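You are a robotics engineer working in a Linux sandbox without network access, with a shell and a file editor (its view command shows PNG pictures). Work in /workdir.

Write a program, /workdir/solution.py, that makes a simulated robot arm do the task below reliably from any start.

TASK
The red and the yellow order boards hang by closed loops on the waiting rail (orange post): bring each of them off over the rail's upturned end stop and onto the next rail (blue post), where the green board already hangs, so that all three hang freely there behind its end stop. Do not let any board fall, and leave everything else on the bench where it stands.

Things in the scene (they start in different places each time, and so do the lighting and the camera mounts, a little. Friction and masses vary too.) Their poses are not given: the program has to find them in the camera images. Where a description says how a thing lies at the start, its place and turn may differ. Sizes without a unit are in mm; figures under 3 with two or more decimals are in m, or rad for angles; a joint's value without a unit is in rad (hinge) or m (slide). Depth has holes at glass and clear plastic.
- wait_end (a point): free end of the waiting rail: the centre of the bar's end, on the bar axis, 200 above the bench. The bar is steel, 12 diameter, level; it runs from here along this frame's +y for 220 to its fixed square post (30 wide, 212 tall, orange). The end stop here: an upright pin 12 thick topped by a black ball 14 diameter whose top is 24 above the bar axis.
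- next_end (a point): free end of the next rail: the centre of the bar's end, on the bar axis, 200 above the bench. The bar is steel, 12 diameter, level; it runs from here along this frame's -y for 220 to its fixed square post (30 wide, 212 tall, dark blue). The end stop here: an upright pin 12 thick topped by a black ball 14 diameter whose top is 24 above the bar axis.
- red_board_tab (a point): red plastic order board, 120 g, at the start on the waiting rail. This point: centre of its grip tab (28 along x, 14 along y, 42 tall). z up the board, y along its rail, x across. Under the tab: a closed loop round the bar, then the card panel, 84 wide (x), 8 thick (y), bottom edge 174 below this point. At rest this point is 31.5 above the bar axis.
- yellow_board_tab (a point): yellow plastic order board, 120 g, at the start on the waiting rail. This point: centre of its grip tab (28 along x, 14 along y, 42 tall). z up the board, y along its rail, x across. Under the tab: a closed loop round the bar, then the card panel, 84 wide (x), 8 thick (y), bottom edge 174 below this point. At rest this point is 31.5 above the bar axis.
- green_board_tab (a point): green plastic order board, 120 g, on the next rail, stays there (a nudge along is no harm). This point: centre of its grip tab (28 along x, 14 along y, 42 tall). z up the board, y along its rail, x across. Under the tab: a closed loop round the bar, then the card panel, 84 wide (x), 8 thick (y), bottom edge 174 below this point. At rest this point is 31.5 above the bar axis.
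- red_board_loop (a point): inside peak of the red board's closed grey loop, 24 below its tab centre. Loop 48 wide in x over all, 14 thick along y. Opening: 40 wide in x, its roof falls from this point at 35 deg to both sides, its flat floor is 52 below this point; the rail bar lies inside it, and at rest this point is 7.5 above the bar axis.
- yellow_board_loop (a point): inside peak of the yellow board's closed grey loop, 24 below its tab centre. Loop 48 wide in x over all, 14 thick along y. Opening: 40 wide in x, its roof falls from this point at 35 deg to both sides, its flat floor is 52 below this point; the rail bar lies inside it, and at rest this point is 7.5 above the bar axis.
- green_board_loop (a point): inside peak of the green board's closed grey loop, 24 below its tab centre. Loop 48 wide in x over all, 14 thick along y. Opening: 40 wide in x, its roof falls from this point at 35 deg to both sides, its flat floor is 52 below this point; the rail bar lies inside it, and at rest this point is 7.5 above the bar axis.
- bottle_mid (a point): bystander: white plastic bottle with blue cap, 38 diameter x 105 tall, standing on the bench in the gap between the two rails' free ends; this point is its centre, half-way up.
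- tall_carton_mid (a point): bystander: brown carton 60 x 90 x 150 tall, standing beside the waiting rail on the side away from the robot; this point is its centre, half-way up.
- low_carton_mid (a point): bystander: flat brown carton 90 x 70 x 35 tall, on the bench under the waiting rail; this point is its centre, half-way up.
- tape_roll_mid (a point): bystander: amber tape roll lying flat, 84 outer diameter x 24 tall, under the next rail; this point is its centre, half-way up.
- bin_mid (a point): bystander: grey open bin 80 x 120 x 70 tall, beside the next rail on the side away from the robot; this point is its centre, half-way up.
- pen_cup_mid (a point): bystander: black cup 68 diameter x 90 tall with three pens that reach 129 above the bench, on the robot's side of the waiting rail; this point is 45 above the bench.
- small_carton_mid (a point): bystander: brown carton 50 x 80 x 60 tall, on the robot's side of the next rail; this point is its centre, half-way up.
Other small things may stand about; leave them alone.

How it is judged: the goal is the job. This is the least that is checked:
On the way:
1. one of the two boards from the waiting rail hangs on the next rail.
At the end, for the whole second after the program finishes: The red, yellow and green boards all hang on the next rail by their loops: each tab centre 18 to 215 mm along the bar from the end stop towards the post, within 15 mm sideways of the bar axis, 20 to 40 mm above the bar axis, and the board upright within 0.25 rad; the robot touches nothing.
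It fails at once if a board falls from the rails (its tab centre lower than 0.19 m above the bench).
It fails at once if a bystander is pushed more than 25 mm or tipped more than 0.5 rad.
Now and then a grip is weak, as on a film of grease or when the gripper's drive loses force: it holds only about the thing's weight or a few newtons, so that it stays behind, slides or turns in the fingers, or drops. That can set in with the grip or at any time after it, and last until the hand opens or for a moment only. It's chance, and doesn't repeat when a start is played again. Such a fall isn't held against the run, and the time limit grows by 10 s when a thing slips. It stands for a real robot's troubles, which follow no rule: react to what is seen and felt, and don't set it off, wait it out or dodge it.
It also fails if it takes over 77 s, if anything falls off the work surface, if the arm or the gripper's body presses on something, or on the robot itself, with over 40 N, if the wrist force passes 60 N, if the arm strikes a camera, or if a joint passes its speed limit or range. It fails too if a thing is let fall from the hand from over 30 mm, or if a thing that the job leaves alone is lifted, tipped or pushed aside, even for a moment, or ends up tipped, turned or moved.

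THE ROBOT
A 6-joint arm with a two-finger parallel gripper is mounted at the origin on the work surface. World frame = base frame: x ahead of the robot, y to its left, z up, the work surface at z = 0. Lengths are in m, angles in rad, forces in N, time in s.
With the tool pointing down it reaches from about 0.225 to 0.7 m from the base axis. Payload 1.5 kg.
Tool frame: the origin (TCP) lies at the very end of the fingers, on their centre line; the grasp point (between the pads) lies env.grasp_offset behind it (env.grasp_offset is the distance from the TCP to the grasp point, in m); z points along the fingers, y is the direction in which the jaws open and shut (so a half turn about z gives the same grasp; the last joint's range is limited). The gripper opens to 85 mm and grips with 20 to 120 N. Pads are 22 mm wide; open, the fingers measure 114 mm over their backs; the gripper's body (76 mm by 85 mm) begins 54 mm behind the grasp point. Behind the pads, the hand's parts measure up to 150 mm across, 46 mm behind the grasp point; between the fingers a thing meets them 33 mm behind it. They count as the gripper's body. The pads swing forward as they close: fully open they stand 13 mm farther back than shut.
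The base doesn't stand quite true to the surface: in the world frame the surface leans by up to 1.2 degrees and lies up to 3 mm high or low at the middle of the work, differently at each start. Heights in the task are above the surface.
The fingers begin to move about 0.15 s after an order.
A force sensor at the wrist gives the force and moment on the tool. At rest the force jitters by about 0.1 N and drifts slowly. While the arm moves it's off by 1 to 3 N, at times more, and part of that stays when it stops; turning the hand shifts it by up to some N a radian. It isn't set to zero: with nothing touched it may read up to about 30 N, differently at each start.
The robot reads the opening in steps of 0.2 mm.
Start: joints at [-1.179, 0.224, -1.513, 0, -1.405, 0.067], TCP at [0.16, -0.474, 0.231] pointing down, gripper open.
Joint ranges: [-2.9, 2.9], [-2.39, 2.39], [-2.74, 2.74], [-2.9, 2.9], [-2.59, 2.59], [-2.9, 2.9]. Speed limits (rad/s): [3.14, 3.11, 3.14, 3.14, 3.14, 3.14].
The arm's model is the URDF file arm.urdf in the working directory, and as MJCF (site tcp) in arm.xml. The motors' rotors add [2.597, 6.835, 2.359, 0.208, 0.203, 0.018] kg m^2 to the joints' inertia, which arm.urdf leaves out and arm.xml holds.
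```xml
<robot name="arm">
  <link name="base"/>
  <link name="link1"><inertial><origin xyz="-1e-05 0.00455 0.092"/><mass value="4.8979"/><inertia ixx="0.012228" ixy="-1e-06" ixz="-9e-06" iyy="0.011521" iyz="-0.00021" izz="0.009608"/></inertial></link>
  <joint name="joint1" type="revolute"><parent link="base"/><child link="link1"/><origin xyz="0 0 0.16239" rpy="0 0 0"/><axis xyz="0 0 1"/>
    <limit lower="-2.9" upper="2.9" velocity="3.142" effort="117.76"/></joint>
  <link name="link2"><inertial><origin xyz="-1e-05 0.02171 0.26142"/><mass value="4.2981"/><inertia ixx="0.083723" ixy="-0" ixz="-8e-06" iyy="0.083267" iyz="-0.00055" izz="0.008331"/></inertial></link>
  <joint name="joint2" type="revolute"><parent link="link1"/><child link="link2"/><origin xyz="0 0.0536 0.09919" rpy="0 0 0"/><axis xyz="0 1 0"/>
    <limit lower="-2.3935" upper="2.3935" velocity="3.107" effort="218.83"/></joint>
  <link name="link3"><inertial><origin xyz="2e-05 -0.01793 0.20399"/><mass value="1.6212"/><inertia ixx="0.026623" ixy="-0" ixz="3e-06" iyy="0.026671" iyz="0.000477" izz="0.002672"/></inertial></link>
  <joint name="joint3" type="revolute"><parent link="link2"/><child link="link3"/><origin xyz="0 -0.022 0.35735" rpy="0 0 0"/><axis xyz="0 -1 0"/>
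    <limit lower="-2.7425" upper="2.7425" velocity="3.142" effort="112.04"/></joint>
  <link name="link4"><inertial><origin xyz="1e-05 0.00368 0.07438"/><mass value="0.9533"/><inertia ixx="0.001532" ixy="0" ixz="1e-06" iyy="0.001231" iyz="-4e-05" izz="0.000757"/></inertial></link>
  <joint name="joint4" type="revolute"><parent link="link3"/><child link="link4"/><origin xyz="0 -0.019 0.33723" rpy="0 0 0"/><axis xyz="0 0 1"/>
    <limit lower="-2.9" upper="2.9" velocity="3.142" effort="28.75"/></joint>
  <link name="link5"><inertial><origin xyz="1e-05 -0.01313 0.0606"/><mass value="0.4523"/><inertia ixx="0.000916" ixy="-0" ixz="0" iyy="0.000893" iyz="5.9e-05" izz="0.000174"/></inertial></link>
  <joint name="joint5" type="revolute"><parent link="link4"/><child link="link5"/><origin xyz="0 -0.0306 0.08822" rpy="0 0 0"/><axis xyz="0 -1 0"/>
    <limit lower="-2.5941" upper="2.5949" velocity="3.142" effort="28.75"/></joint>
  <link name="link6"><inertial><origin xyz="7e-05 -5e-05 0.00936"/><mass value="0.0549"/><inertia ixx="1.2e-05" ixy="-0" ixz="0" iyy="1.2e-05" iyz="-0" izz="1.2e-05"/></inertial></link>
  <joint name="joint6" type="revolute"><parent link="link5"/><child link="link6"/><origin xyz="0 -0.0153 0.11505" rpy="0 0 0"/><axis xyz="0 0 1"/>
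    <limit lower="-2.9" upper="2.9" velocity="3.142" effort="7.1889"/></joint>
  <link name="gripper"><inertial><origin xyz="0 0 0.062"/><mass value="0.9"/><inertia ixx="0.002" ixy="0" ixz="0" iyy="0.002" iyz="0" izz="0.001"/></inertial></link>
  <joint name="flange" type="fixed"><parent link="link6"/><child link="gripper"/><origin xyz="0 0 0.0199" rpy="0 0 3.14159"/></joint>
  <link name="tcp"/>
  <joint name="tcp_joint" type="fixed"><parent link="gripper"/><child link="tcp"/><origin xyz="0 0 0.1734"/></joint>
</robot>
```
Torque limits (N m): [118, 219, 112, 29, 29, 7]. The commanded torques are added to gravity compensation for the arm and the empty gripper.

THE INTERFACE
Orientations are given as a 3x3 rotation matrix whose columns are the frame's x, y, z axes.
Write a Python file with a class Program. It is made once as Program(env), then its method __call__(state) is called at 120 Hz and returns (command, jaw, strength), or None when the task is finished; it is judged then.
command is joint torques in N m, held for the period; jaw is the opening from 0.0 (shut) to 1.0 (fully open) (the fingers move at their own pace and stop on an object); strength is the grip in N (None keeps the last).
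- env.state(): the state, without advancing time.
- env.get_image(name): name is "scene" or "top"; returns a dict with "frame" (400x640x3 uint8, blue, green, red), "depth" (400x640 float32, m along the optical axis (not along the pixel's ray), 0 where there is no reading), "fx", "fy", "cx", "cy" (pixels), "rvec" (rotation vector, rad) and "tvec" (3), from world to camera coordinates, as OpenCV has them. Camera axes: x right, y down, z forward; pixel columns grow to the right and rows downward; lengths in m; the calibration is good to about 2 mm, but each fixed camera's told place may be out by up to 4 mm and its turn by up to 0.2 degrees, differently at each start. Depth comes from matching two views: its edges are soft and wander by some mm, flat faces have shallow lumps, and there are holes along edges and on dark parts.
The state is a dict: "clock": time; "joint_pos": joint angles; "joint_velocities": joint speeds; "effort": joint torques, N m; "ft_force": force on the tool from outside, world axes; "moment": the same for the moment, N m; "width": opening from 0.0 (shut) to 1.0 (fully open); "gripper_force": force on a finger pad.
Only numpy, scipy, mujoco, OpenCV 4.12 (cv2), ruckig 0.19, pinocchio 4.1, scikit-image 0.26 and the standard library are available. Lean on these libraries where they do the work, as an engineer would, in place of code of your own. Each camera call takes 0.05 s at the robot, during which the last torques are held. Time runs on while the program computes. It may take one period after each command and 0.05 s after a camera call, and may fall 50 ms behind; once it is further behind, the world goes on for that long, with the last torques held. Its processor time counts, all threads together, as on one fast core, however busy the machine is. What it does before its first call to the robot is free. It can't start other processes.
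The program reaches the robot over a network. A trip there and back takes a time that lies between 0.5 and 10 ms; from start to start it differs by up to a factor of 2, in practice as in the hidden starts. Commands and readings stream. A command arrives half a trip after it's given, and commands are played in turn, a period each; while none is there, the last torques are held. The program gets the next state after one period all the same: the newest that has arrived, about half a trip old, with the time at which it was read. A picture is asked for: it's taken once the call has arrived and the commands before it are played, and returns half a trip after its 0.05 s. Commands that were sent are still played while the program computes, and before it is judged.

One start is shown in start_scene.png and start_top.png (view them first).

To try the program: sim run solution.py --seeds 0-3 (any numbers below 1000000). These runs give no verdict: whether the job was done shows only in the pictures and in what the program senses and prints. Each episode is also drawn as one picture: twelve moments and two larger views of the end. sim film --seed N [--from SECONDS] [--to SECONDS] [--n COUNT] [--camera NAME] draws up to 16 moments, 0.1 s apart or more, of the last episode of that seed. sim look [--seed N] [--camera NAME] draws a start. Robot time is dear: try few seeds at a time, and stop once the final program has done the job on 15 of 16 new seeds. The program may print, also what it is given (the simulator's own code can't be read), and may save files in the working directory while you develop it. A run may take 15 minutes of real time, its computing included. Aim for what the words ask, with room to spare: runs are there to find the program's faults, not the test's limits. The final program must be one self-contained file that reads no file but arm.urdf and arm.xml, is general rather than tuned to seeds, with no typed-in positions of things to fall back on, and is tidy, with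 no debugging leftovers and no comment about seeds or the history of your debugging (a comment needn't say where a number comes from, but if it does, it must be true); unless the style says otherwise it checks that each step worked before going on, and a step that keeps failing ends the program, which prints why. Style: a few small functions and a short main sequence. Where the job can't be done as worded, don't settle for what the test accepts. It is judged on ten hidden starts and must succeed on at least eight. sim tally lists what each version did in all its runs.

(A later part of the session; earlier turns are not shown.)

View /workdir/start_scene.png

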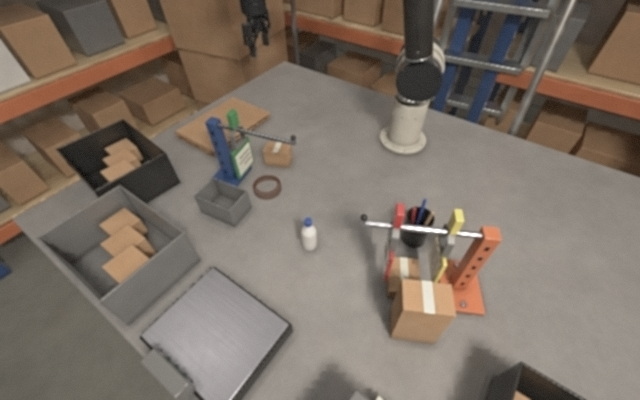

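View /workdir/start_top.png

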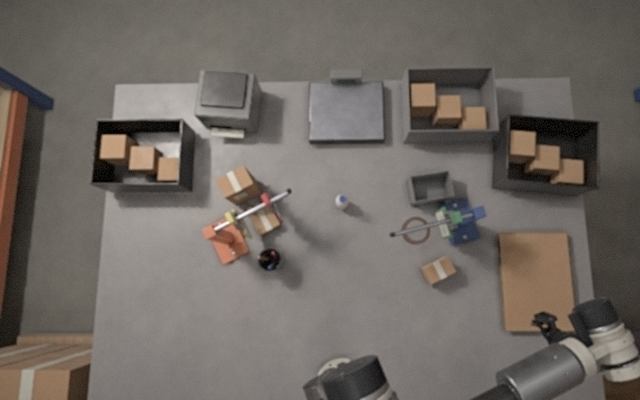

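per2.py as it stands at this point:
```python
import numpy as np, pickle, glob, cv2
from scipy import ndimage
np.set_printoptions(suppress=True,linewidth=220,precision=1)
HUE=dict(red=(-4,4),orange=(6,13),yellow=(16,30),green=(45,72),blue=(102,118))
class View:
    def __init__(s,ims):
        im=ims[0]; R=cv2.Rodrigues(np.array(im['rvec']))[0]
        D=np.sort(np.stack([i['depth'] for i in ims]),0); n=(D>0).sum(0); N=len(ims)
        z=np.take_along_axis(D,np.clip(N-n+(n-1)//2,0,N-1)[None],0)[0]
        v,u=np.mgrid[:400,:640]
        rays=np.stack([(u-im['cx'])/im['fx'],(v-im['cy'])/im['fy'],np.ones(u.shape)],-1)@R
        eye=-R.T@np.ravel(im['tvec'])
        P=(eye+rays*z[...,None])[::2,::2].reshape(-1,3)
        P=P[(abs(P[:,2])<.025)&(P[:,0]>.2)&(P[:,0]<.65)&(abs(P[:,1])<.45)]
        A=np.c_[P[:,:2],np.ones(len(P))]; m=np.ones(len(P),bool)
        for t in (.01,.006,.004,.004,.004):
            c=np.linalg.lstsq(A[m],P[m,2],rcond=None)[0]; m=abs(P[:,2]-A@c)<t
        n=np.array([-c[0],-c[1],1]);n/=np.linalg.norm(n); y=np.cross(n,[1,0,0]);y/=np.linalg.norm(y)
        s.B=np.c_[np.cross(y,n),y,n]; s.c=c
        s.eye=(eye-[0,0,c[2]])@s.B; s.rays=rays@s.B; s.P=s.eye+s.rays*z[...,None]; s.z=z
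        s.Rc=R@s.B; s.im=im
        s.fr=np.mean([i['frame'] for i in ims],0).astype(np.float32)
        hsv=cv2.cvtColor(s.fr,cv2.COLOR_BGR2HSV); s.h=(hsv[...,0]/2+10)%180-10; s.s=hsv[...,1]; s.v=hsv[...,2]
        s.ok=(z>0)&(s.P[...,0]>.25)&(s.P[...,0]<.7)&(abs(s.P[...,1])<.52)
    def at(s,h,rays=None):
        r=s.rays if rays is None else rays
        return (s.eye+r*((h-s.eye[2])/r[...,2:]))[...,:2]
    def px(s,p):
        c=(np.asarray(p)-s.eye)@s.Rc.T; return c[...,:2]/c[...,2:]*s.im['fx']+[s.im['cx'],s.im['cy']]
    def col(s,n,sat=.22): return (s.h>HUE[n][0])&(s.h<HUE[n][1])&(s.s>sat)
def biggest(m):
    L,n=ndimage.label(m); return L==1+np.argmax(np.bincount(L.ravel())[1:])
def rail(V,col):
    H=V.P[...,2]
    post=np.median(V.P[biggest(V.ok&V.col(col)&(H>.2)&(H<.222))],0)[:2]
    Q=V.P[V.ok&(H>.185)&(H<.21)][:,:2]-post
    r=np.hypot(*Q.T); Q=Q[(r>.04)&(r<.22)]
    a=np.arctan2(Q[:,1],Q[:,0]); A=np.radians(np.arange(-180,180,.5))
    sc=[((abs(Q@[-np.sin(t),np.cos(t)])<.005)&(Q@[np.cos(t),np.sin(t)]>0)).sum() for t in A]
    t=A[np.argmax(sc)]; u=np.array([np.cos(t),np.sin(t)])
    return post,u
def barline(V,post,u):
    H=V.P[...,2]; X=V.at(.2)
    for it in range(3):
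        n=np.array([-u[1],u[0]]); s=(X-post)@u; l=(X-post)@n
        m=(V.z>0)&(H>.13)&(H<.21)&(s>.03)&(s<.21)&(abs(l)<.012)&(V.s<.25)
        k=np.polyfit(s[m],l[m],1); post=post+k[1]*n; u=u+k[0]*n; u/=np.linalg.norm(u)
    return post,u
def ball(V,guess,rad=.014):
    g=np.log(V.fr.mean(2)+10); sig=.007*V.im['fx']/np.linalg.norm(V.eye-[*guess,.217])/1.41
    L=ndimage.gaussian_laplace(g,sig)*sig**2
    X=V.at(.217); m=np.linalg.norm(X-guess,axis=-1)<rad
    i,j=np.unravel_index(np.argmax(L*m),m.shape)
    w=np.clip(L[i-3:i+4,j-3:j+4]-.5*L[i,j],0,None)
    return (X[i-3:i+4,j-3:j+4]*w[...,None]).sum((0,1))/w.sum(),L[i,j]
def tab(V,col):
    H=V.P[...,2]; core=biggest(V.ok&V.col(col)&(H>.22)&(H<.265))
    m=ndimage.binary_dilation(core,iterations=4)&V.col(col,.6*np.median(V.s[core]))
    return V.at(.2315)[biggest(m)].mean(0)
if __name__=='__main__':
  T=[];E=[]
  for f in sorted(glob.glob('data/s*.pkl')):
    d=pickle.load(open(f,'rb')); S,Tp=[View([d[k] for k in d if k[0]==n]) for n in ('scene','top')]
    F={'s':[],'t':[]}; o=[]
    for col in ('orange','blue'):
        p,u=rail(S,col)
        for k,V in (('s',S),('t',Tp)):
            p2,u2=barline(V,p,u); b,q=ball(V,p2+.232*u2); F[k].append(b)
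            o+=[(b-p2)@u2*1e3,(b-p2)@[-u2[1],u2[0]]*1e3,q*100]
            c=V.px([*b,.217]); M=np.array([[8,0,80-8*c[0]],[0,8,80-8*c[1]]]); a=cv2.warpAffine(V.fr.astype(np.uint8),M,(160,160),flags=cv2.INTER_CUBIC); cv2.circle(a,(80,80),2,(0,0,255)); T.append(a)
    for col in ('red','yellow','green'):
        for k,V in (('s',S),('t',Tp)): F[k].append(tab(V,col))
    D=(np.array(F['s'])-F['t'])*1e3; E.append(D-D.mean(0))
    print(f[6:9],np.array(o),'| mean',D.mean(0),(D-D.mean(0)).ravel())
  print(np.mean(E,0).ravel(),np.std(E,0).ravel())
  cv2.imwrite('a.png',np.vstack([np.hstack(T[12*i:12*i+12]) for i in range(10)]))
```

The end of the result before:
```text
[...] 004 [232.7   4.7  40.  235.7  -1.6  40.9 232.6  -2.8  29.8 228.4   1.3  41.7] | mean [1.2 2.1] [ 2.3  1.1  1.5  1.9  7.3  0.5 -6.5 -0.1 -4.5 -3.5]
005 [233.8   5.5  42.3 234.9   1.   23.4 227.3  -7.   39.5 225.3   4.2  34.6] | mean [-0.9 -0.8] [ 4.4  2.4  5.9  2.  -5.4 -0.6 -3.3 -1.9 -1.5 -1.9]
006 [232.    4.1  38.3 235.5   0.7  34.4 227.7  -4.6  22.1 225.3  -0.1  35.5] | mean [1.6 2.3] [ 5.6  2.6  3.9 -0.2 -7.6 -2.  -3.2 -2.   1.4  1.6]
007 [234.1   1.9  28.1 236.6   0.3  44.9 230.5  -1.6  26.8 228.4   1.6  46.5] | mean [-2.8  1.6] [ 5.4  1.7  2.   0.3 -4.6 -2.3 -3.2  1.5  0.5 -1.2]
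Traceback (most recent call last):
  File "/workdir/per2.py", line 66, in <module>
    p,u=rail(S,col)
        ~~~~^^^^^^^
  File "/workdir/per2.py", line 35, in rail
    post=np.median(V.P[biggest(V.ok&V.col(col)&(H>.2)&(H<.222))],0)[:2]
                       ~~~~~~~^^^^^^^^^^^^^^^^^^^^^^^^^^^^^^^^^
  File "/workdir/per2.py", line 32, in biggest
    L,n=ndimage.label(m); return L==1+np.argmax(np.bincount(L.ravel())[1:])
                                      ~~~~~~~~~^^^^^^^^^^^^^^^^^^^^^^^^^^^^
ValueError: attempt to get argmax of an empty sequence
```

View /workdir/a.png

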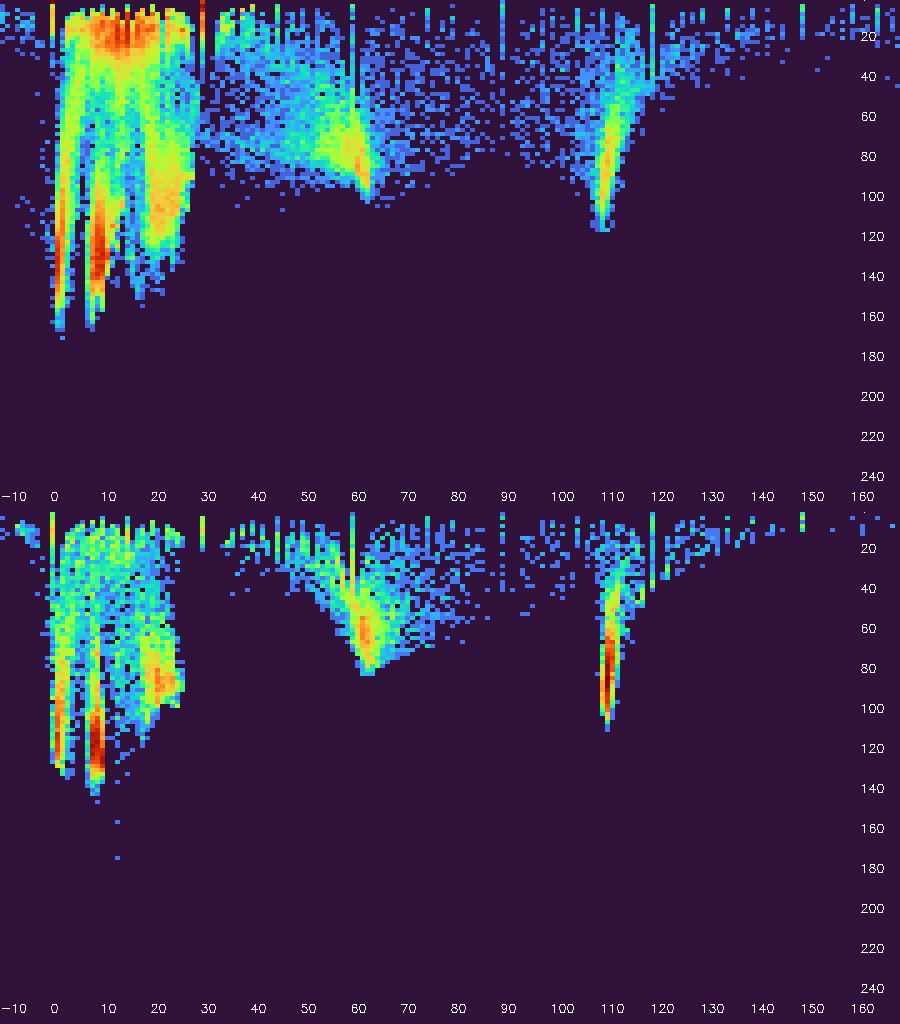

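```bash
cd /workdir; sed -i 's/abs(s.P\[...,1\])<.52/abs(s.P[...,1])<.6/' per2.py; cat > v5.py <<'E'
from per2 import *
T=[]
for i in (1,4,8,19):
    d=pickle.load(open('data/s%03d.pkl'%i,'rb')); S,Tp=[View([d[k] for k in d if k[0]==n]) for n in ('scene','top')]
    row=[]
    for col in ('orange','blue'):
        try: p,u=rail(S,col)
        except Exception as e: print(i,col,e); p,u=np.array([.45,-.4]),np.array([0,1])
        for V in (S,Tp):
            c=V.px([*(p+.11*u),.16]); k=(2.6 if col=='orange' else 3.6) if V is S else 3.8
            M=np.array([[k,0,200-k*c[0]],[0,k,200-k*c[1]]]); row.append(cv2.warpAffine(V.fr.astype(np.uint8),M,(400,400),flags=cv2.INTER_CUBIC))
    T.append(np.hstack(row))
cv2.imwrite('b.png',np.vstack(T))
E
python v5.py; python per2.py | tail -25
```

View /workdir/b.png

```text
8 blue attempt to get argmax of an empty sequence
000 [233.    1.3  27.6 234.7   5.6  19.3 228.7  -4.8  28.3 231.3   2.8  27.8] | mean [-8.8 -1.9] [ 4.   3.3  3.4  0.5 -3.8 -1.9 -1.9 -2.8 -1.7  0.8]
001 [223.1   3.3  53.6 217.2   0.9  18.  229.1  -7.1  43.  230.4   4.5  37.6] | mean [ 5.6 -4.4] [ 0.7  1.1  2.5  2.9 -4.1 -2.5  2.6 -4.9 -1.7  3.4]
002 [235.1   2.6  34.2 239.8  -2.6  32.3 227.3  -6.   24.  222.4   4.1  36.3] | mean [-5.3  3.4] [ 2.3  1.7  5.3  1.9 -4.9 -1.9 -3.1 -1.9  0.3  0.3]
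003 [233.8  -0.   39.9 237.8  -2.8  42.7 226.8  -5.6  23.8 224.7   3.8  45.3] | mean [-3.3  2.8] [ 4.6  2.1  4.3 -0.3 -2.7  1.7 -7.2  0.5  1.1 -3.9]
004 [232.7   4.7  40.  235.7  -1.6  40.9 232.6  -2.8  29.8 228.4   1.3  41.7] | mean [1.2 2.1] [ 2.3  1.1  1.5  1.9  7.3  0.5 -6.5 -0.1 -4.5 -3.5]
005 [233.8   5.5  42.3 234.9   1.   23.4 227.3  -7.   39.5 225.3   4.2  34.6] | mean [-0.9 -0.8] [ 4.4  2.4  5.9  2.  -5.4 -0.6 -3.3 -1.9 -1.5 -1.9]
006 [232.    4.1  38.3 235.5   0.7  34.4 227.7  -4.6  22.1 225.3  -0.1  35.5] | mean [1.6 2.3] [ 5.6  2.6  3.9 -0.2 -7.6 -2.  -3.2 -2.   1.4  1.6]
007 [234.1   1.9  28.1 236.6   0.3  44.9 230.5  -1.6  26.8 228.4   1.6  46.5] | mean [-2.8  1.6] [ 5.4  1.7  2.   0.3 -4.6 -2.3 -3.2  1.5  0.5 -1.2]
Traceback (most recent call last):
  File "/workdir/per2.py", line 66, in <module>
    p,u=rail(S,col)
        ~~~~^^^^^^^
  File "/workdir/per2.py", line 35, in rail
    post=np.median(V.P[biggest(V.ok&V.col(col)&(H>.2)&(H<.222))],0)[:2]
                       ~~~~~~~^^^^^^^^^^^^^^^^^^^^^^^^^^^^^^^^^
  File "/workdir/per2.py", line 32, in biggest
    L,n=ndimage.label(m); return L==1+np.argmax(np.bincount(L.ravel())[1:])
                                      ~~~~~~~~~^^^^^^^^^^^^^^^^^^^^^^^^^^^^
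ValueError: attempt to get argmax of an empty sequence
```

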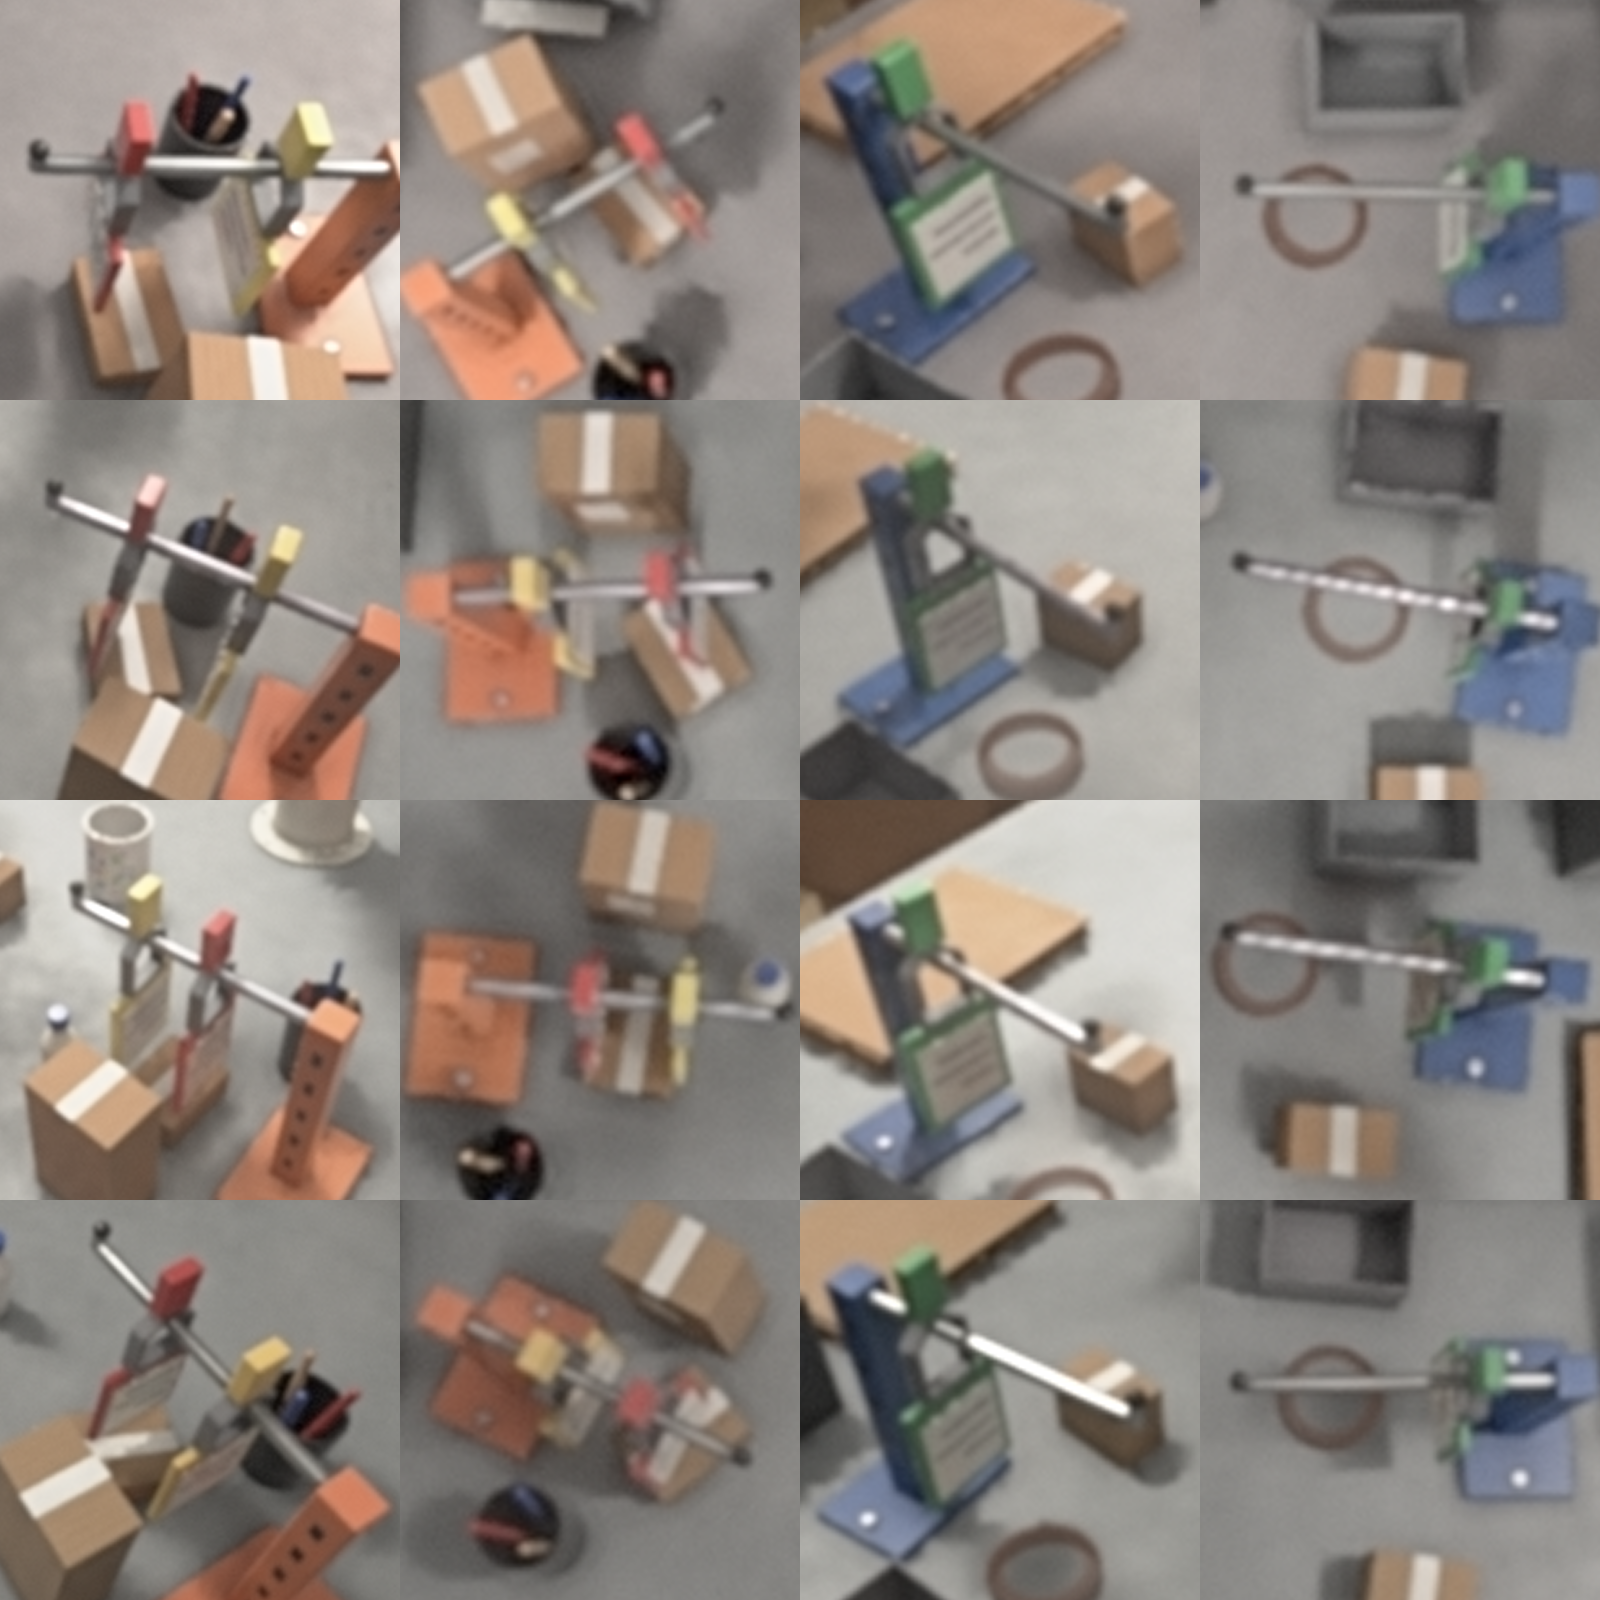

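```bash
cd /workdir; cat > per3.py <<'E'
from per2 import *
from scipy.optimize import minimize
import itertools,time,sys
def Rz(a): c,s=np.cos(a),np.sin(a); return np.array([[c,-s,0],[s,c,0],[0,0,1]])
def box_edges(c,h,eye,step=.003):
    pts=[];dirs=[]
    for a in range(3):
        b,e=[k for k in range(3) if k!=a]
        for sb,se in itertools.product((-1,1),(-1,1)):
            if sb*(eye[b]-c[b])>h[b] or se*(eye[e]-c[e])>h[e]:
                t=np.arange(-h[a]+step,h[a]-step/2,step); p=np.tile(c,(len(t),1)).astype(float)
                p[:,a]+=t;p[:,b]+=sb*h[b];p[:,e]+=se*h[e]; pts.append(p);dirs.append(np.tile(np.eye(3)[a],(len(t),1)))
    return np.vstack(pts),np.vstack(dirs)
def ball_edges(c,r,eye):
    v=eye-c; a=np.cross(v,[0,1,0]);a/=np.linalg.norm(a); b=np.cross(v,a);b/=np.linalg.norm(b)
    t=np.linspace(0,2*np.pi,24,endpoint=False)[:,None]
    return c+r*(np.cos(t)*a+np.sin(t)*b),-np.sin(t)*a+np.cos(t)*b
def grads(V):
    g=np.sqrt(V.fr)
    V.gx=cv2.Sobel(g,-1,1,0)/8;V.gy=cv2.Sobel(g,-1,0,1)/8
def score(V,P,N):
    uv=V.px(P).astype(np.float32)[None]
    f=lambda g:np.stack([ndimage.map_coordinates(g[...,k],uv[0].T[::-1],order=1) for k in range(3)],1)
    g=f(V.gx)*N[:,:1]+f(V.gy)*N[:,1:]
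    return np.sqrt(np.linalg.norm(g,axis=1)+.05).sum()
def fitpart(V,edges,R,o,rng=.008):
    P,D=edges; P=P@R.T+o; D=D@R.T
    t=V.px(P+1e-3*D)-V.px(P); N=np.c_[-t[:,1],t[:,0]]/np.linalg.norm(t,axis=1)[:,None]
    G=np.array([(x,y,0) for x in np.arange(-rng,rng+1e-9,.002) for y in np.arange(-rng,rng+1e-9,.002)])
    x0=G[np.argmax([score(V,P+g,N) for g in G])][:2]
    r=minimize(lambda x:-score(V,P+[*x,0],N),x0,method='Nelder-Mead',options=dict(initial_simplex=x0+np.array([[0,0],[.001,0],[0,.001]]),xatol=5e-5,fatol=1e-2))
    return r.x,P+[*r.x,0]
if __name__=='__main__':
  T=[];E=[];Ls=[]
  for f in sorted(glob.glob('data/s*.pkl')):
    d=pickle.load(open(f,'rb')); S,Tp=[View([d[k] for k in d if k[0]==n]) for n in ('scene','top')]
    grads(S);grads(Tp); F={S:[],Tp:[]}; o=[]
    for col,tabs in (('orange',('red','yellow')),('blue',('green',))):
        p,u=rail(S,col); p,u=barline(S,p,u); b,_=ball(S,p+.232*u)
        R=Rz(np.arctan2(-u[1],-u[0])-np.pi/2); org=np.array([*b,0])
        ss=[(tab(S,c)-b)@-u for c in tabs]
        for V in (S,Tp):
            eye=(V.eye-org)@R
            parts=[ball_edges(np.array([0,0,.217]),.007,eye),box_edges(np.array([0,.235,.106]),[.015,.015,.106],eye)]+[box_edges(np.array([0,s,.2315]),[.014,.007,.021],eye) for s in ss]
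            m=parts[1][0][:,2]>.15; parts[1]=parts[1][0][m],parts[1][1][m]
            cen=[0,.235]+ss; pts=[];Q=[]
            for e,c in zip(parts,cen):
                x,P=fitpart(V,e,R,org,.01); Q.append(org[:2]+R[:2,1]*c+x); pts.append(P)
            F[V]+=Q; w=Q[1]-Q[0]; L=np.linalg.norm(w); o+=[L*1e3]+[(q-Q[0])@[-w[1],w[0]]/L*1e3 for q in Q[2:]]
            c=V.px(org+R[:,1]*.115+[0,0,.21]); k=(2.6 if col=='orange' else 4) if V is S else 3.6
            M=np.array([[k,0,200-k*c[0]],[0,k,130-k*c[1]]]); a=cv2.warpAffine(V.fr.astype(np.uint8),M,(400,260),flags=cv2.INTER_CUBIC)
            for q in V.px(np.vstack(pts))@M[:,:2].T+M[:,2]: cv2.circle(a,tuple(np.round(q).astype(int).tolist()),0,(255,255,0))
            T.append(a)
    D=(np.array(F[S])-F[Tp])*1e3; m=np.median(D,0); E.append(D-m); Ls.append(o)
    print(f[6:9],np.array(o),'| mean',m,(D-m).ravel())
  print(np.median(Ls,0),np.median(E,0).ravel(),np.median(abs(np.array(E)-np.median(E,0)),0).ravel()*1.5)
  cv2.imwrite('a.png',np.vstack([np.hstack(T[4*i:4*i+4]) for i in range(6)]))
E
sed -i 's/(H>.2)&(H<.222)/(H>.185)\&(H<.222)/' per2.py; time python per3.py
```

View /workdir/a.png

```text
000 [234.   -0.4  -0.9 234.7   2.5   0.7 230.1   1.5 237.6   3.3] | mean [-5.4 -1.8] [-2.2  0.  -0.4 -0.4  1.9 -0.9  0.  -0.3 -0.2  0.   2.1  7.2  2.3 18.8]
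001 [232.9  -0.4  -0.  236.7   1.4  -0.3 231.1   1.3 228.8  -4. ] | mean [ 5.8 -5.9] [-2.8 -0.3  1.3 -2.2 -0.1  0.   0.  -2.1  0.5  2.8 -6.8  0.7  0.5 20. ]
002 [233.3  -0.5  -0.1 238.1   0.4 -12.4 232.2   3.1 227.7   4.6] | mean [-3.3  2.1] [10.5  3.3 -1.4 -0.1  3.2 -2.  -5.8  0.  -0.7  1.6  0.3 -3.3  0.   4.3]
003 [234.8  -1.6  -0.3 233.8   0.9  -4.9 232.4   4.8 232.    1.7] | mean [-0.4  2.7] [ 0.   2.9 -2.2  3.2  1.5  2.6 -2.7 -4.  -1.1 -1.4  0.3 -2.1  3.3  0. ]
004 [234.    2.6   1.4 232.9   5.   -0.3 231.6   5.4 233.7   1.7] | mean [2.4 3.6] [-0.1 -1.  -2.2  0.   1.5  2.9 -3.1 -1.4  0.  -1.2  1.9  0.6  7.2 12.9]
005 [234.5  -0.1   0.  236.1   1.8   0.1 231.5   1.8 234.2   0.8] | mean [-1.1 -0.8] [-0.1  0.4 -0.3 -1.2 -0.1 12.3  0.  -1.1  1.2 -0.8  2.4  1.7  2.8  0. ]
006 [233.6  -0.3   2.  231.2   0.    0.7 220.9  -9.8 217.9  -4.1] | mean [6.3 2.7] [ -0.3   1.5   0.    4.1   0.6   2.   -1.    0.    2.7 -14.1   0.  -16.8  -5.1 -16.8]
007 [235.1  -0.9   0.4 230.6 -12.   -2.9 234.    1.2 234.4   1.6] | mean [-2.4  1.3] [ 2.6  1.5  1.9  5.8 -7.3 -3.3  0.  -0.2 -0.  -0.3  0.2  0.2 -0.3  0. ]
Traceback (most recent call last):
  File "/workdir/per3.py", line 39, in <module>
    p,u=rail(S,col); p,u=barline(S,p,u); b,_=ball(S,p+.232*u)
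        ~~~~^^^^^^^
  File "/workdir/per2.py", line 35, in rail
    post=np.median(V.P[biggest(V.ok&V.col(col)&(H>.185)&(H<.222))],0)[:2]
                       ~~~~~~~^^^^^^^^^^^^^^^^^^^^^^^^^^^^^^^^^^^
  File "/workdir/per2.py", line 32, in biggest
    L,n=ndimage.label(m); return L==1+np.argmax(np.bincount(L.ravel())[1:])
                                      ~~~~~~~~~^^^^^^^^^^^^^^^^^^^^^^^^^^^^
ValueError: attempt to get argmax of an empty sequence

real	0m4.645s
user	0m4.977s
sys	0m0.235s
```

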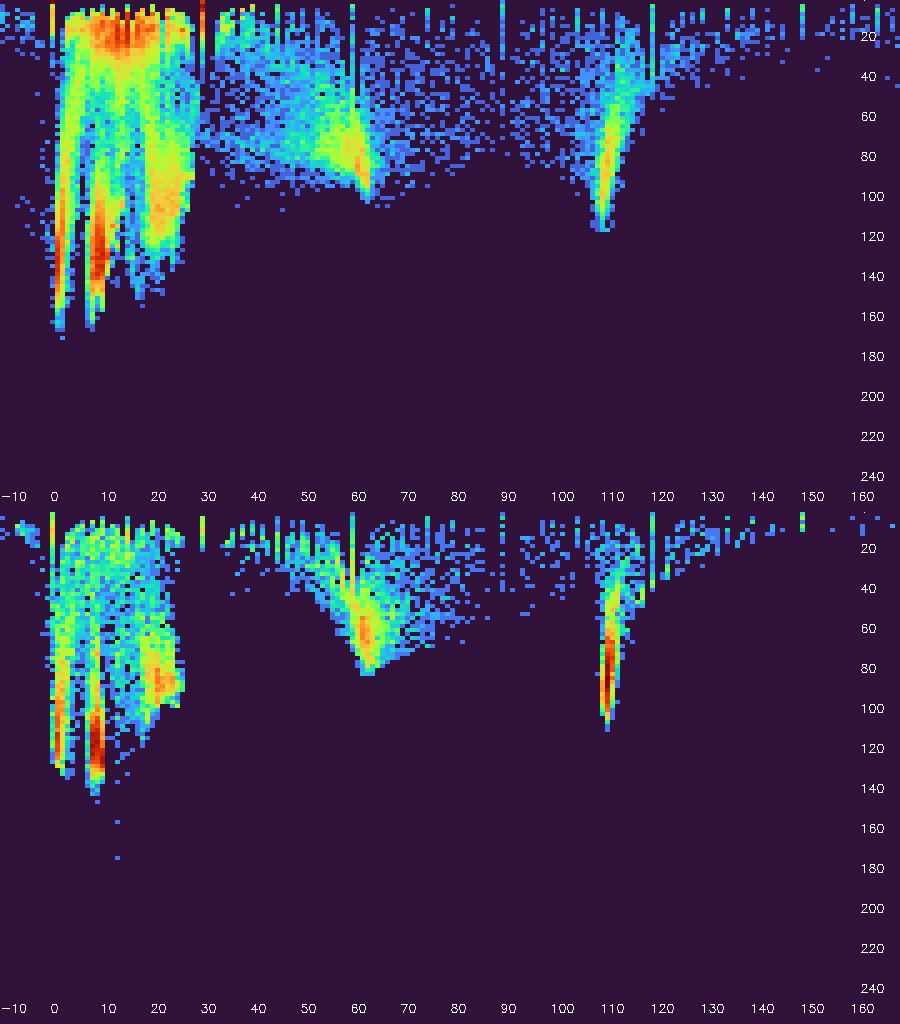

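```bash
cd /workdir; cat > dbg.py <<'E'
from per2 import *
d=pickle.load(open('data/s008.pkl','rb')); S,Tp=[View([d[k] for k in d if k[0]==n]) for n in ('scene','top')]
print(S.c*1e3)
m=S.col('blue')&(S.z>0)&(abs(S.P[...,0]-.45)<.2)&(S.P[...,1]>-.7)&(S.P[...,2]>0)
print(np.percentile(S.P[m],[0,50,90,99,100],axis=0)*1e3)
Z=S.P[...,2]; c=cv2.applyColorMap(np.clip(Z/0.28*255,0,255).astype(np.uint8),cv2.COLORMAP_TURBO); c[S.z==0]=0
k=S.col('blue'); 
cv2.imwrite('a.png',cv2.resize(np.hstack([S.fr.astype(np.uint8)[50:200,180:330],c[50:200,180:330],np.dstack([k*255]*3).astype(np.uint8)[50:200,180:330]]),None,fx=3.5,fy=3.5,interpolation=0))
E
python dbg.py
```

View /workdir/a.png

```text
[-6.  -5.4  4.6]
[[ 475.6 -428.1    8.1]
 [ 490.2 -404.    10.8]
 [ 515.4 -385.2   18. ]
 [ 519.6 -382.4   24. ]
 [ 519.7 -381.9   24.4]]
```

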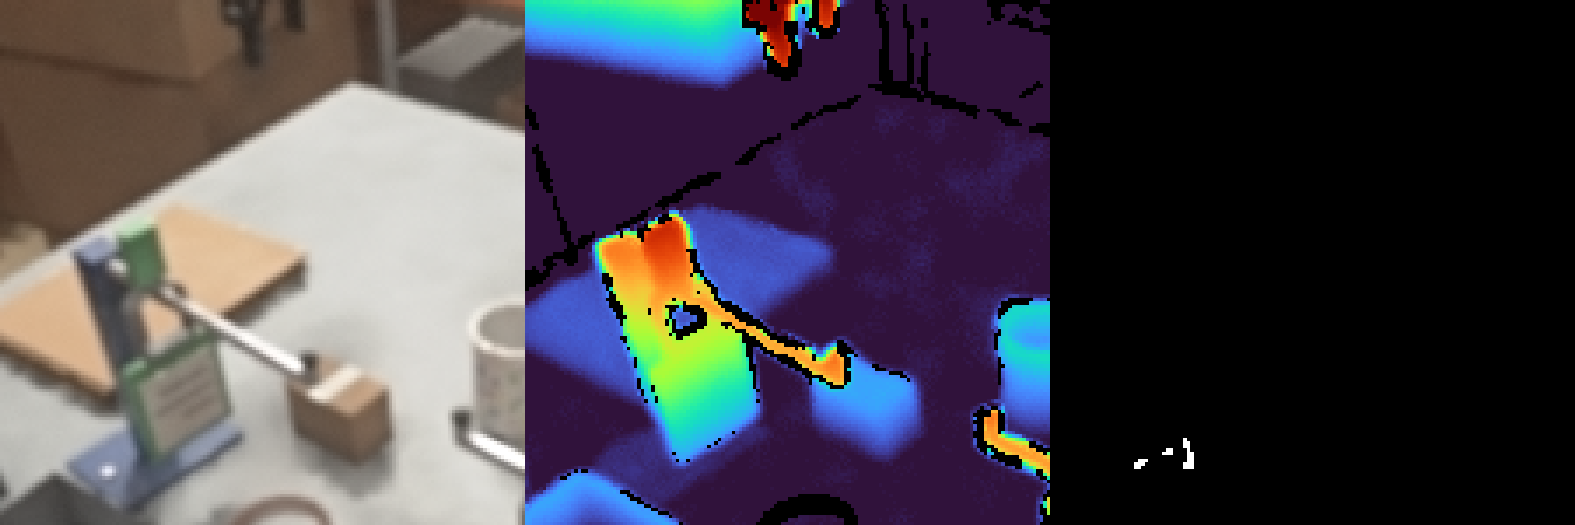

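```bash
cd /workdir; python - <<'E'
t=open('per2.py').read()
t=t.replace("        hsv=cv2","        s.fr*=(lambda g:g.mean()/g)(np.median(s.fr[(z>0)&(abs(s.P[...,2])<.004)],0))\n        hsv=cv2").replace("sat=.22","sat=.18").replace("blue=(102,118)","blue=(98,122)").replace("yellow=(16,30)","yellow=(16,34)").replace("green=(45,72)","green=(45,80)").replace("red=(-4,4)","red=(-8,4)").replace("orange=(6,13)","orange=(5,13)")
open('per2.py','w').write(t)
E
cat > per4.py <<'E'
from per3 import *
def model(V,R,org,ss,bar):
    eye=(V.eye-org)@R
    b=ball_edges(np.array([0,0,.217]),.007,eye); b=(np.tile(b[0],(2,1)),np.tile(b[1],(2,1)))
    p=box_edges(np.array([0,.235,.106]),[.015,.015,.106],eye); m=p[0][:,2]>.1; p=p[0][m],p[1][m]
    parts=[b,p]
    if bar:
        n=np.cross(eye-[0,.11,.2],[0,1,0]); n/=np.linalg.norm(n); y=np.arange(.01,.21,.006)
        P=np.vstack([np.c_[0*y,y,0*y+.2]+k*.006*n for k in(-1,1)]); parts.append((P,np.tile([0,1.,0],(len(P),1))))
    idx=[0]*sum(len(p[0]) for p in parts)
    for i,s in enumerate(ss):
        parts.append(box_edges(np.array([0,s,.2315]),[.014,.007,.021],eye,.002)); idx+=[i+1]*len(parts[-1][0])
    P=np.vstack([p[0] for p in parts]);D=np.vstack([p[1] for p in parts]); idx=np.array(idx)
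    W=P@R.T+org; t=V.px(W+1e-3*D@R.T)-V.px(W); N=np.c_[-t[:,1],t[:,0]]/np.linalg.norm(t,axis=1)[:,None]
    uv=np.round(V.px(W)).astype(int); zz=((W-V.eye)@V.Rc.T)[:,2]; z=V.z[uv[:,1],uv[:,0]]
    m=(z==0)|(z>zz-.03)
    return P[m],N[m],idx[m]
def fit(V,R,org,ss,bar,freez):
    P,N,idx=model(V,R,org,ss,bar)
    def place(x):
        Q=P.copy(); Q[:,0]+=x[0]+(x[1]-x[0])*P[:,1]/.235; Q[:,1]+=x[2]+np.r_[0,x[3:3+len(ss)]][idx]
        if freez: Q[:,2]+=x[-1]
        return Q@R.T+org
    f=lambda x:-score(V,place(x),N)
    x=np.zeros(3+len(ss)+freez)
    G=np.arange(-.01,.0101,.002)
    x=min((np.r_[a,a,b,x[3:]] for a in G for b in G),key=f)
    for rng in (.008,.004,.002,.001,.001):
        for i in range(len(x)):
            x=min((x+np.eye(len(x))[i]*d for d in np.linspace(-rng,rng,9)),key=f)
    r=minimize(f,x,method='Nelder-Mead',options=dict(initial_simplex=x+np.r_[[0*x],np.eye(len(x))*.001],xatol=1e-4,fatol=1e-2)); x=r.x
    pts=[[x[0],x[2],0],[x[1],.235+x[2],0]]+[[x[0]+(x[1]-x[0])*s/.235,s+x[2]+x[3+i],0] for i,s in enumerate(ss)]
    return (np.array(pts)@R.T+org)[:,:2],place(x),x
if __name__=='__main__':
  T=[];E=[];bar=int(sys.argv[1]);M0=[];fz=int(sys.argv[2])
  for f in sorted(glob.glob('data/s*.pkl')):
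    d=pickle.load(open(f,'rb')); S,Tp=[View([d[k] for k in d if k[0]==n]) for n in ('scene','top')]
    grads(S);grads(Tp); F={S:[],Tp:[]}; o=[]
    for col,tabs in (('orange',('red','yellow')),('blue',('green',))):
        p,u=rail(S,col); p,u=barline(S,p,u); b,_=ball(S,p+.232*u)
        R=Rz(np.arctan2(-u[1],-u[0])-np.pi/2); org=np.array([*b,0])
        ss=[(tab(S,c)-b)@-u for c in tabs]
        for V in (S,Tp):
            Q,pts,x=fit(V,R,org,ss,bar,fz); F[V]+=list(Q); o.append(x[-1]*1e3)
            c=V.px(org+R[:,1]*.115+[0,0,.21]); k=(2.6 if col=='orange' else 4) if V is S else 3.6
            M=np.array([[k,0,200-k*c[0]],[0,k,130-k*c[1]]]); a=cv2.warpAffine(V.fr.clip(0,255).astype(np.uint8),M,(400,260),flags=cv2.INTER_CUBIC)
            for q in V.px(pts)@M[:,:2].T+M[:,2]: cv2.circle(a,tuple(np.round(q).astype(int).tolist()),0,(255,255,0))
            T.append(a)
    D=(np.array(F[S])-F[Tp])*1e3; m=np.median(D,0); E.append(D-m); M0.append(m)
    print(f[6:9],'mean',m,(D-m).ravel(),np.array([S.c@[.45,0,1],Tp.c@[.45,0,1]])*1e3,np.array(o) if fz else '')
  print(np.mean(M0,0),np.std(M0,0),np.median(E,0).ravel(),np.std(E,0).ravel())
  cv2.imwrite('a.png',np.vstack([np.hstack(T[4*i:4*i+4]) for i in range(6)]))
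E
python per4.py 0 0 | tail -1;  python per4.py 1 0
```

View /workdir/a.png

```text
[0.6 1. ] [4.  3.3] [ 0.   0.  -0.4 -0.2  0.   0.   0.  -0.4  0.9  0.5 -0.9  0.3  0.   1.1] [1.1 1.7 1.1 1.7 1.8 3.9 1.4 3.  1.9 4.  5.  4.3 3.8 9.2]
000 mean [-6. -2.] [-0.6 -0.1  0.2  0.   0.  -1.  -0.3 -0.4  7.3 10.2 -1.8 11.7  0.9 13. ] [6.1 5.1] 
001 mean [ 5.5 -6.4] [-0.2 -0.6  0.  -0.5 -0.5  0.   0.4 -1.4  2.   5.3 -0.6  5.3  0.   5.5] [ 0.5 -1.9] 
002 mean [-5.9  1.9] [-0.4  0.   0.1 -0.1 -0.2 -1.3 -0.3 -0.2  3.7  2.9  0.   3.7  0.5  1.4] [-3.3  1.4] 
003 mean [-2.3  1. ] [-0.4  2.9 -1.1  2.6 -0.1  1.   0.9 -0.7  0.1  0.   0.4 -0.   0.  -1.9] [-7.   0.7] 
004 mean [2.  1.3] [ 0.   2.1 -3.3  1.9 -1.   2.6 -2.1 -0.1  1.5 -0.2  0.4  0.   0.5 -1. ] [5.6 2.9] 
005 mean [-0.6 -1.5] [ 0.   0.4 -2.8  0.  -1.8 -0.7 -0.8 -0.6  1.7  0.8  0.9  1.   0.8 -0.8] [-2.3 -2.4] 
006 mean [4.8 3.1] [ 1.1  1.  -0.3  0.7  0.2  0.9  1.   0.  -0.9 -4.1  0.  -4.2 -0.3 -4.5] [ 4.5 11.2] 
007 mean [-2.2  1.1] [ 3.   2.1 -1.3  0.8  0.8  4.9  0.7  0.   0.  -0.3 -1.8 -0.6 -1.2 -1.2] [-1.3  1.7] 
008 mean [5.8 2.9] [-0.9 -1.4  0.  -1.4  0.2  8.2 -0.6  0.3 -0.6  0.  12.6 -0.7  9.4  7.7] [1.8 3.6] 
009 mean [-8.6  1.2] [ 0.  -0.1 -0.6  0.  -0.5 -3.5 -0.6 -2.1  0.1 10.3  3.4 10.2  2.3  1. ] [-1.6  1.9] 
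010 mean [1.9 3.8] [ 0.   0.  -2.  -0.7 -0.1 -3.9 -0.1 -1.2  3.   2.5  0.1  2.4  0.8  3.3] [4.3 1. ] 
011 mean [ 3.9 -0.6] [-1.1 -0.8  0.2 -1.2 -0.8 -1.2  0.   0.   0.3  2.  -1.1  2.3  0.9 12.6] [-3.9 -3.7] 
012 mean [3.7 0.3] [ 0.7 -2.4 -2.1 -2.5 -0.4 10.5 -0.9 -1.7  0.1  0.   0.   0.   2.  11.7] [0.8 4.4] 
013 mean [-1.2  2.5] [ 2.4  0.1 -1.1 -1.5  0.9  0.   0.  -0.5  3.4  0.  -1.   1.  -0.2 -1.6] [3.6 8.7] 
014 mean [4.1 0.9] [ 0.8 -1.7 -0.8 -2.   0.   0.   0.  -3.5  0.8  1.3 -1.   1.1 -0.3  0.3] [ 0.6 -1.7] 
015 mean [-1.9 -2.9] [ 0.1 -0.2  0.1 -0.2  0.2  0.   0.  -0.4 -0.9 10.3 -5.1 10.4 -3.6 25.2] [-6.9 -4.4] 
016 mean [2.5 5.8] [ 0.7  0.6 -0.   0.6  0.   2.7  0.6  0.   0.1 -1.5 -2.7 -1.8 -1.8 -4.4] [-3.  12.7] 
017 mean [10.9 -2.2] [  0.   -0.9   3.3  -2.2   1.2   0.    1.6  -3.3 -12.6   8.5 -28.7   7.2 -25.    7.3] [ 6.4 -2.3] 
018 mean [1.9 5.1] [ 0.3 -4.5  0.  -4.5 -0.8  9.6  0.2 -4.9  0.9  0.1 -2.9  0.  -1.7  1.5] [ 1.6 -6.4] 
019 mean [-5.8 -2.5] [ 0.  -0.2  0.2 -0.3  0.2  0.   0.1 -0.5 -4.2  4.1 -2.7  4.3 -3.5 10.2] [-3.1 -5.8] 
020 mean [5.6 7.7] [-0.6 -5.   0.  -4.9 -1.4  0.  -0.6 -4.2  0.6  0.   0.4  0.1  0.5  0.4] [6.1 3.7] 
021 mean [-3.  -4.3] [ 1.5  0.  -2.  -0.2 -0.4 -2.6  0.5 -1.2  2.   0.6 -0.8  1.2  0.   0.7] [6.4 7.1] 
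022 mean [-1.  5.] [-0.3 -1.   0.2 -1.2  0.3  0.  -0.3 -1.7  3.5  0.8 -0.9  1.6  0.   0.3] [2.  1.5] 
023 mean [0.4 6.3] [ 1.7 -0.5 -2.  -1.1  0.6  0.  -0.4 -1.8  1.1  4.5 -2.   4.9  0.  15.3] [4.7 5.8] 
024 mean [ 2.5 -3.6] [ 0.8  1.2 -1.1  0.2  0.   0.   0.4  0.4  2.7 -2.4 -0.6 -1.7 -0.2 -4. ] [-3.1  4.2] 
025 mean [ 2.  -2.5] [ 0.7 -1.6 -0.4 -1.5  0.  -1.   0.6  0.5  0.1  0.7 -3.8  0.  -5.7 16.8] [ 0.8 -4.6] 
026 mean [3.8 5.1] [ 0.   0.9 -2.8 -0.  -0.8  0.9 -1.6  0.   2.  -4.   0.4 -3.8  2.5  9.3] [-6.1  1.8] 
027 mean [-4.   4.1] [ 0.   0.  -0.7 -0.1  0.  -1.  -0.2 -1.6 -3.4 11.6  1.5 11.6  0.2 14.6] [-2.4 -2.7] 
028 mean [ 2.5 -0.1] [ 0.8 -0.9  0.  -0.9  0.9  4.7  0.4 -0.6 -1.7  0.  -1.3  0.1 -1.6  0.7] [0.3 3.8] 
029 mean [ 3.2 -2.4] [ 0.  -0.2  2.   0.   0.6 -1.2  1.5 -1.1 -1.1  1.3 -3.2  1.3 -2.8  0. ] [-0.7 -2.1] 
[0.8 0.9] [4.2 3.5] [ 0.  -0.2 -0.4 -0.3  0.   0.   0.  -0.6  0.4  0.7 -0.8  1.   0.   1.2] [0.9 1.6 1.3 1.5 0.7 3.4 0.8 1.3 3.2 4.1 5.9 4.2 5.1 7.3]
```

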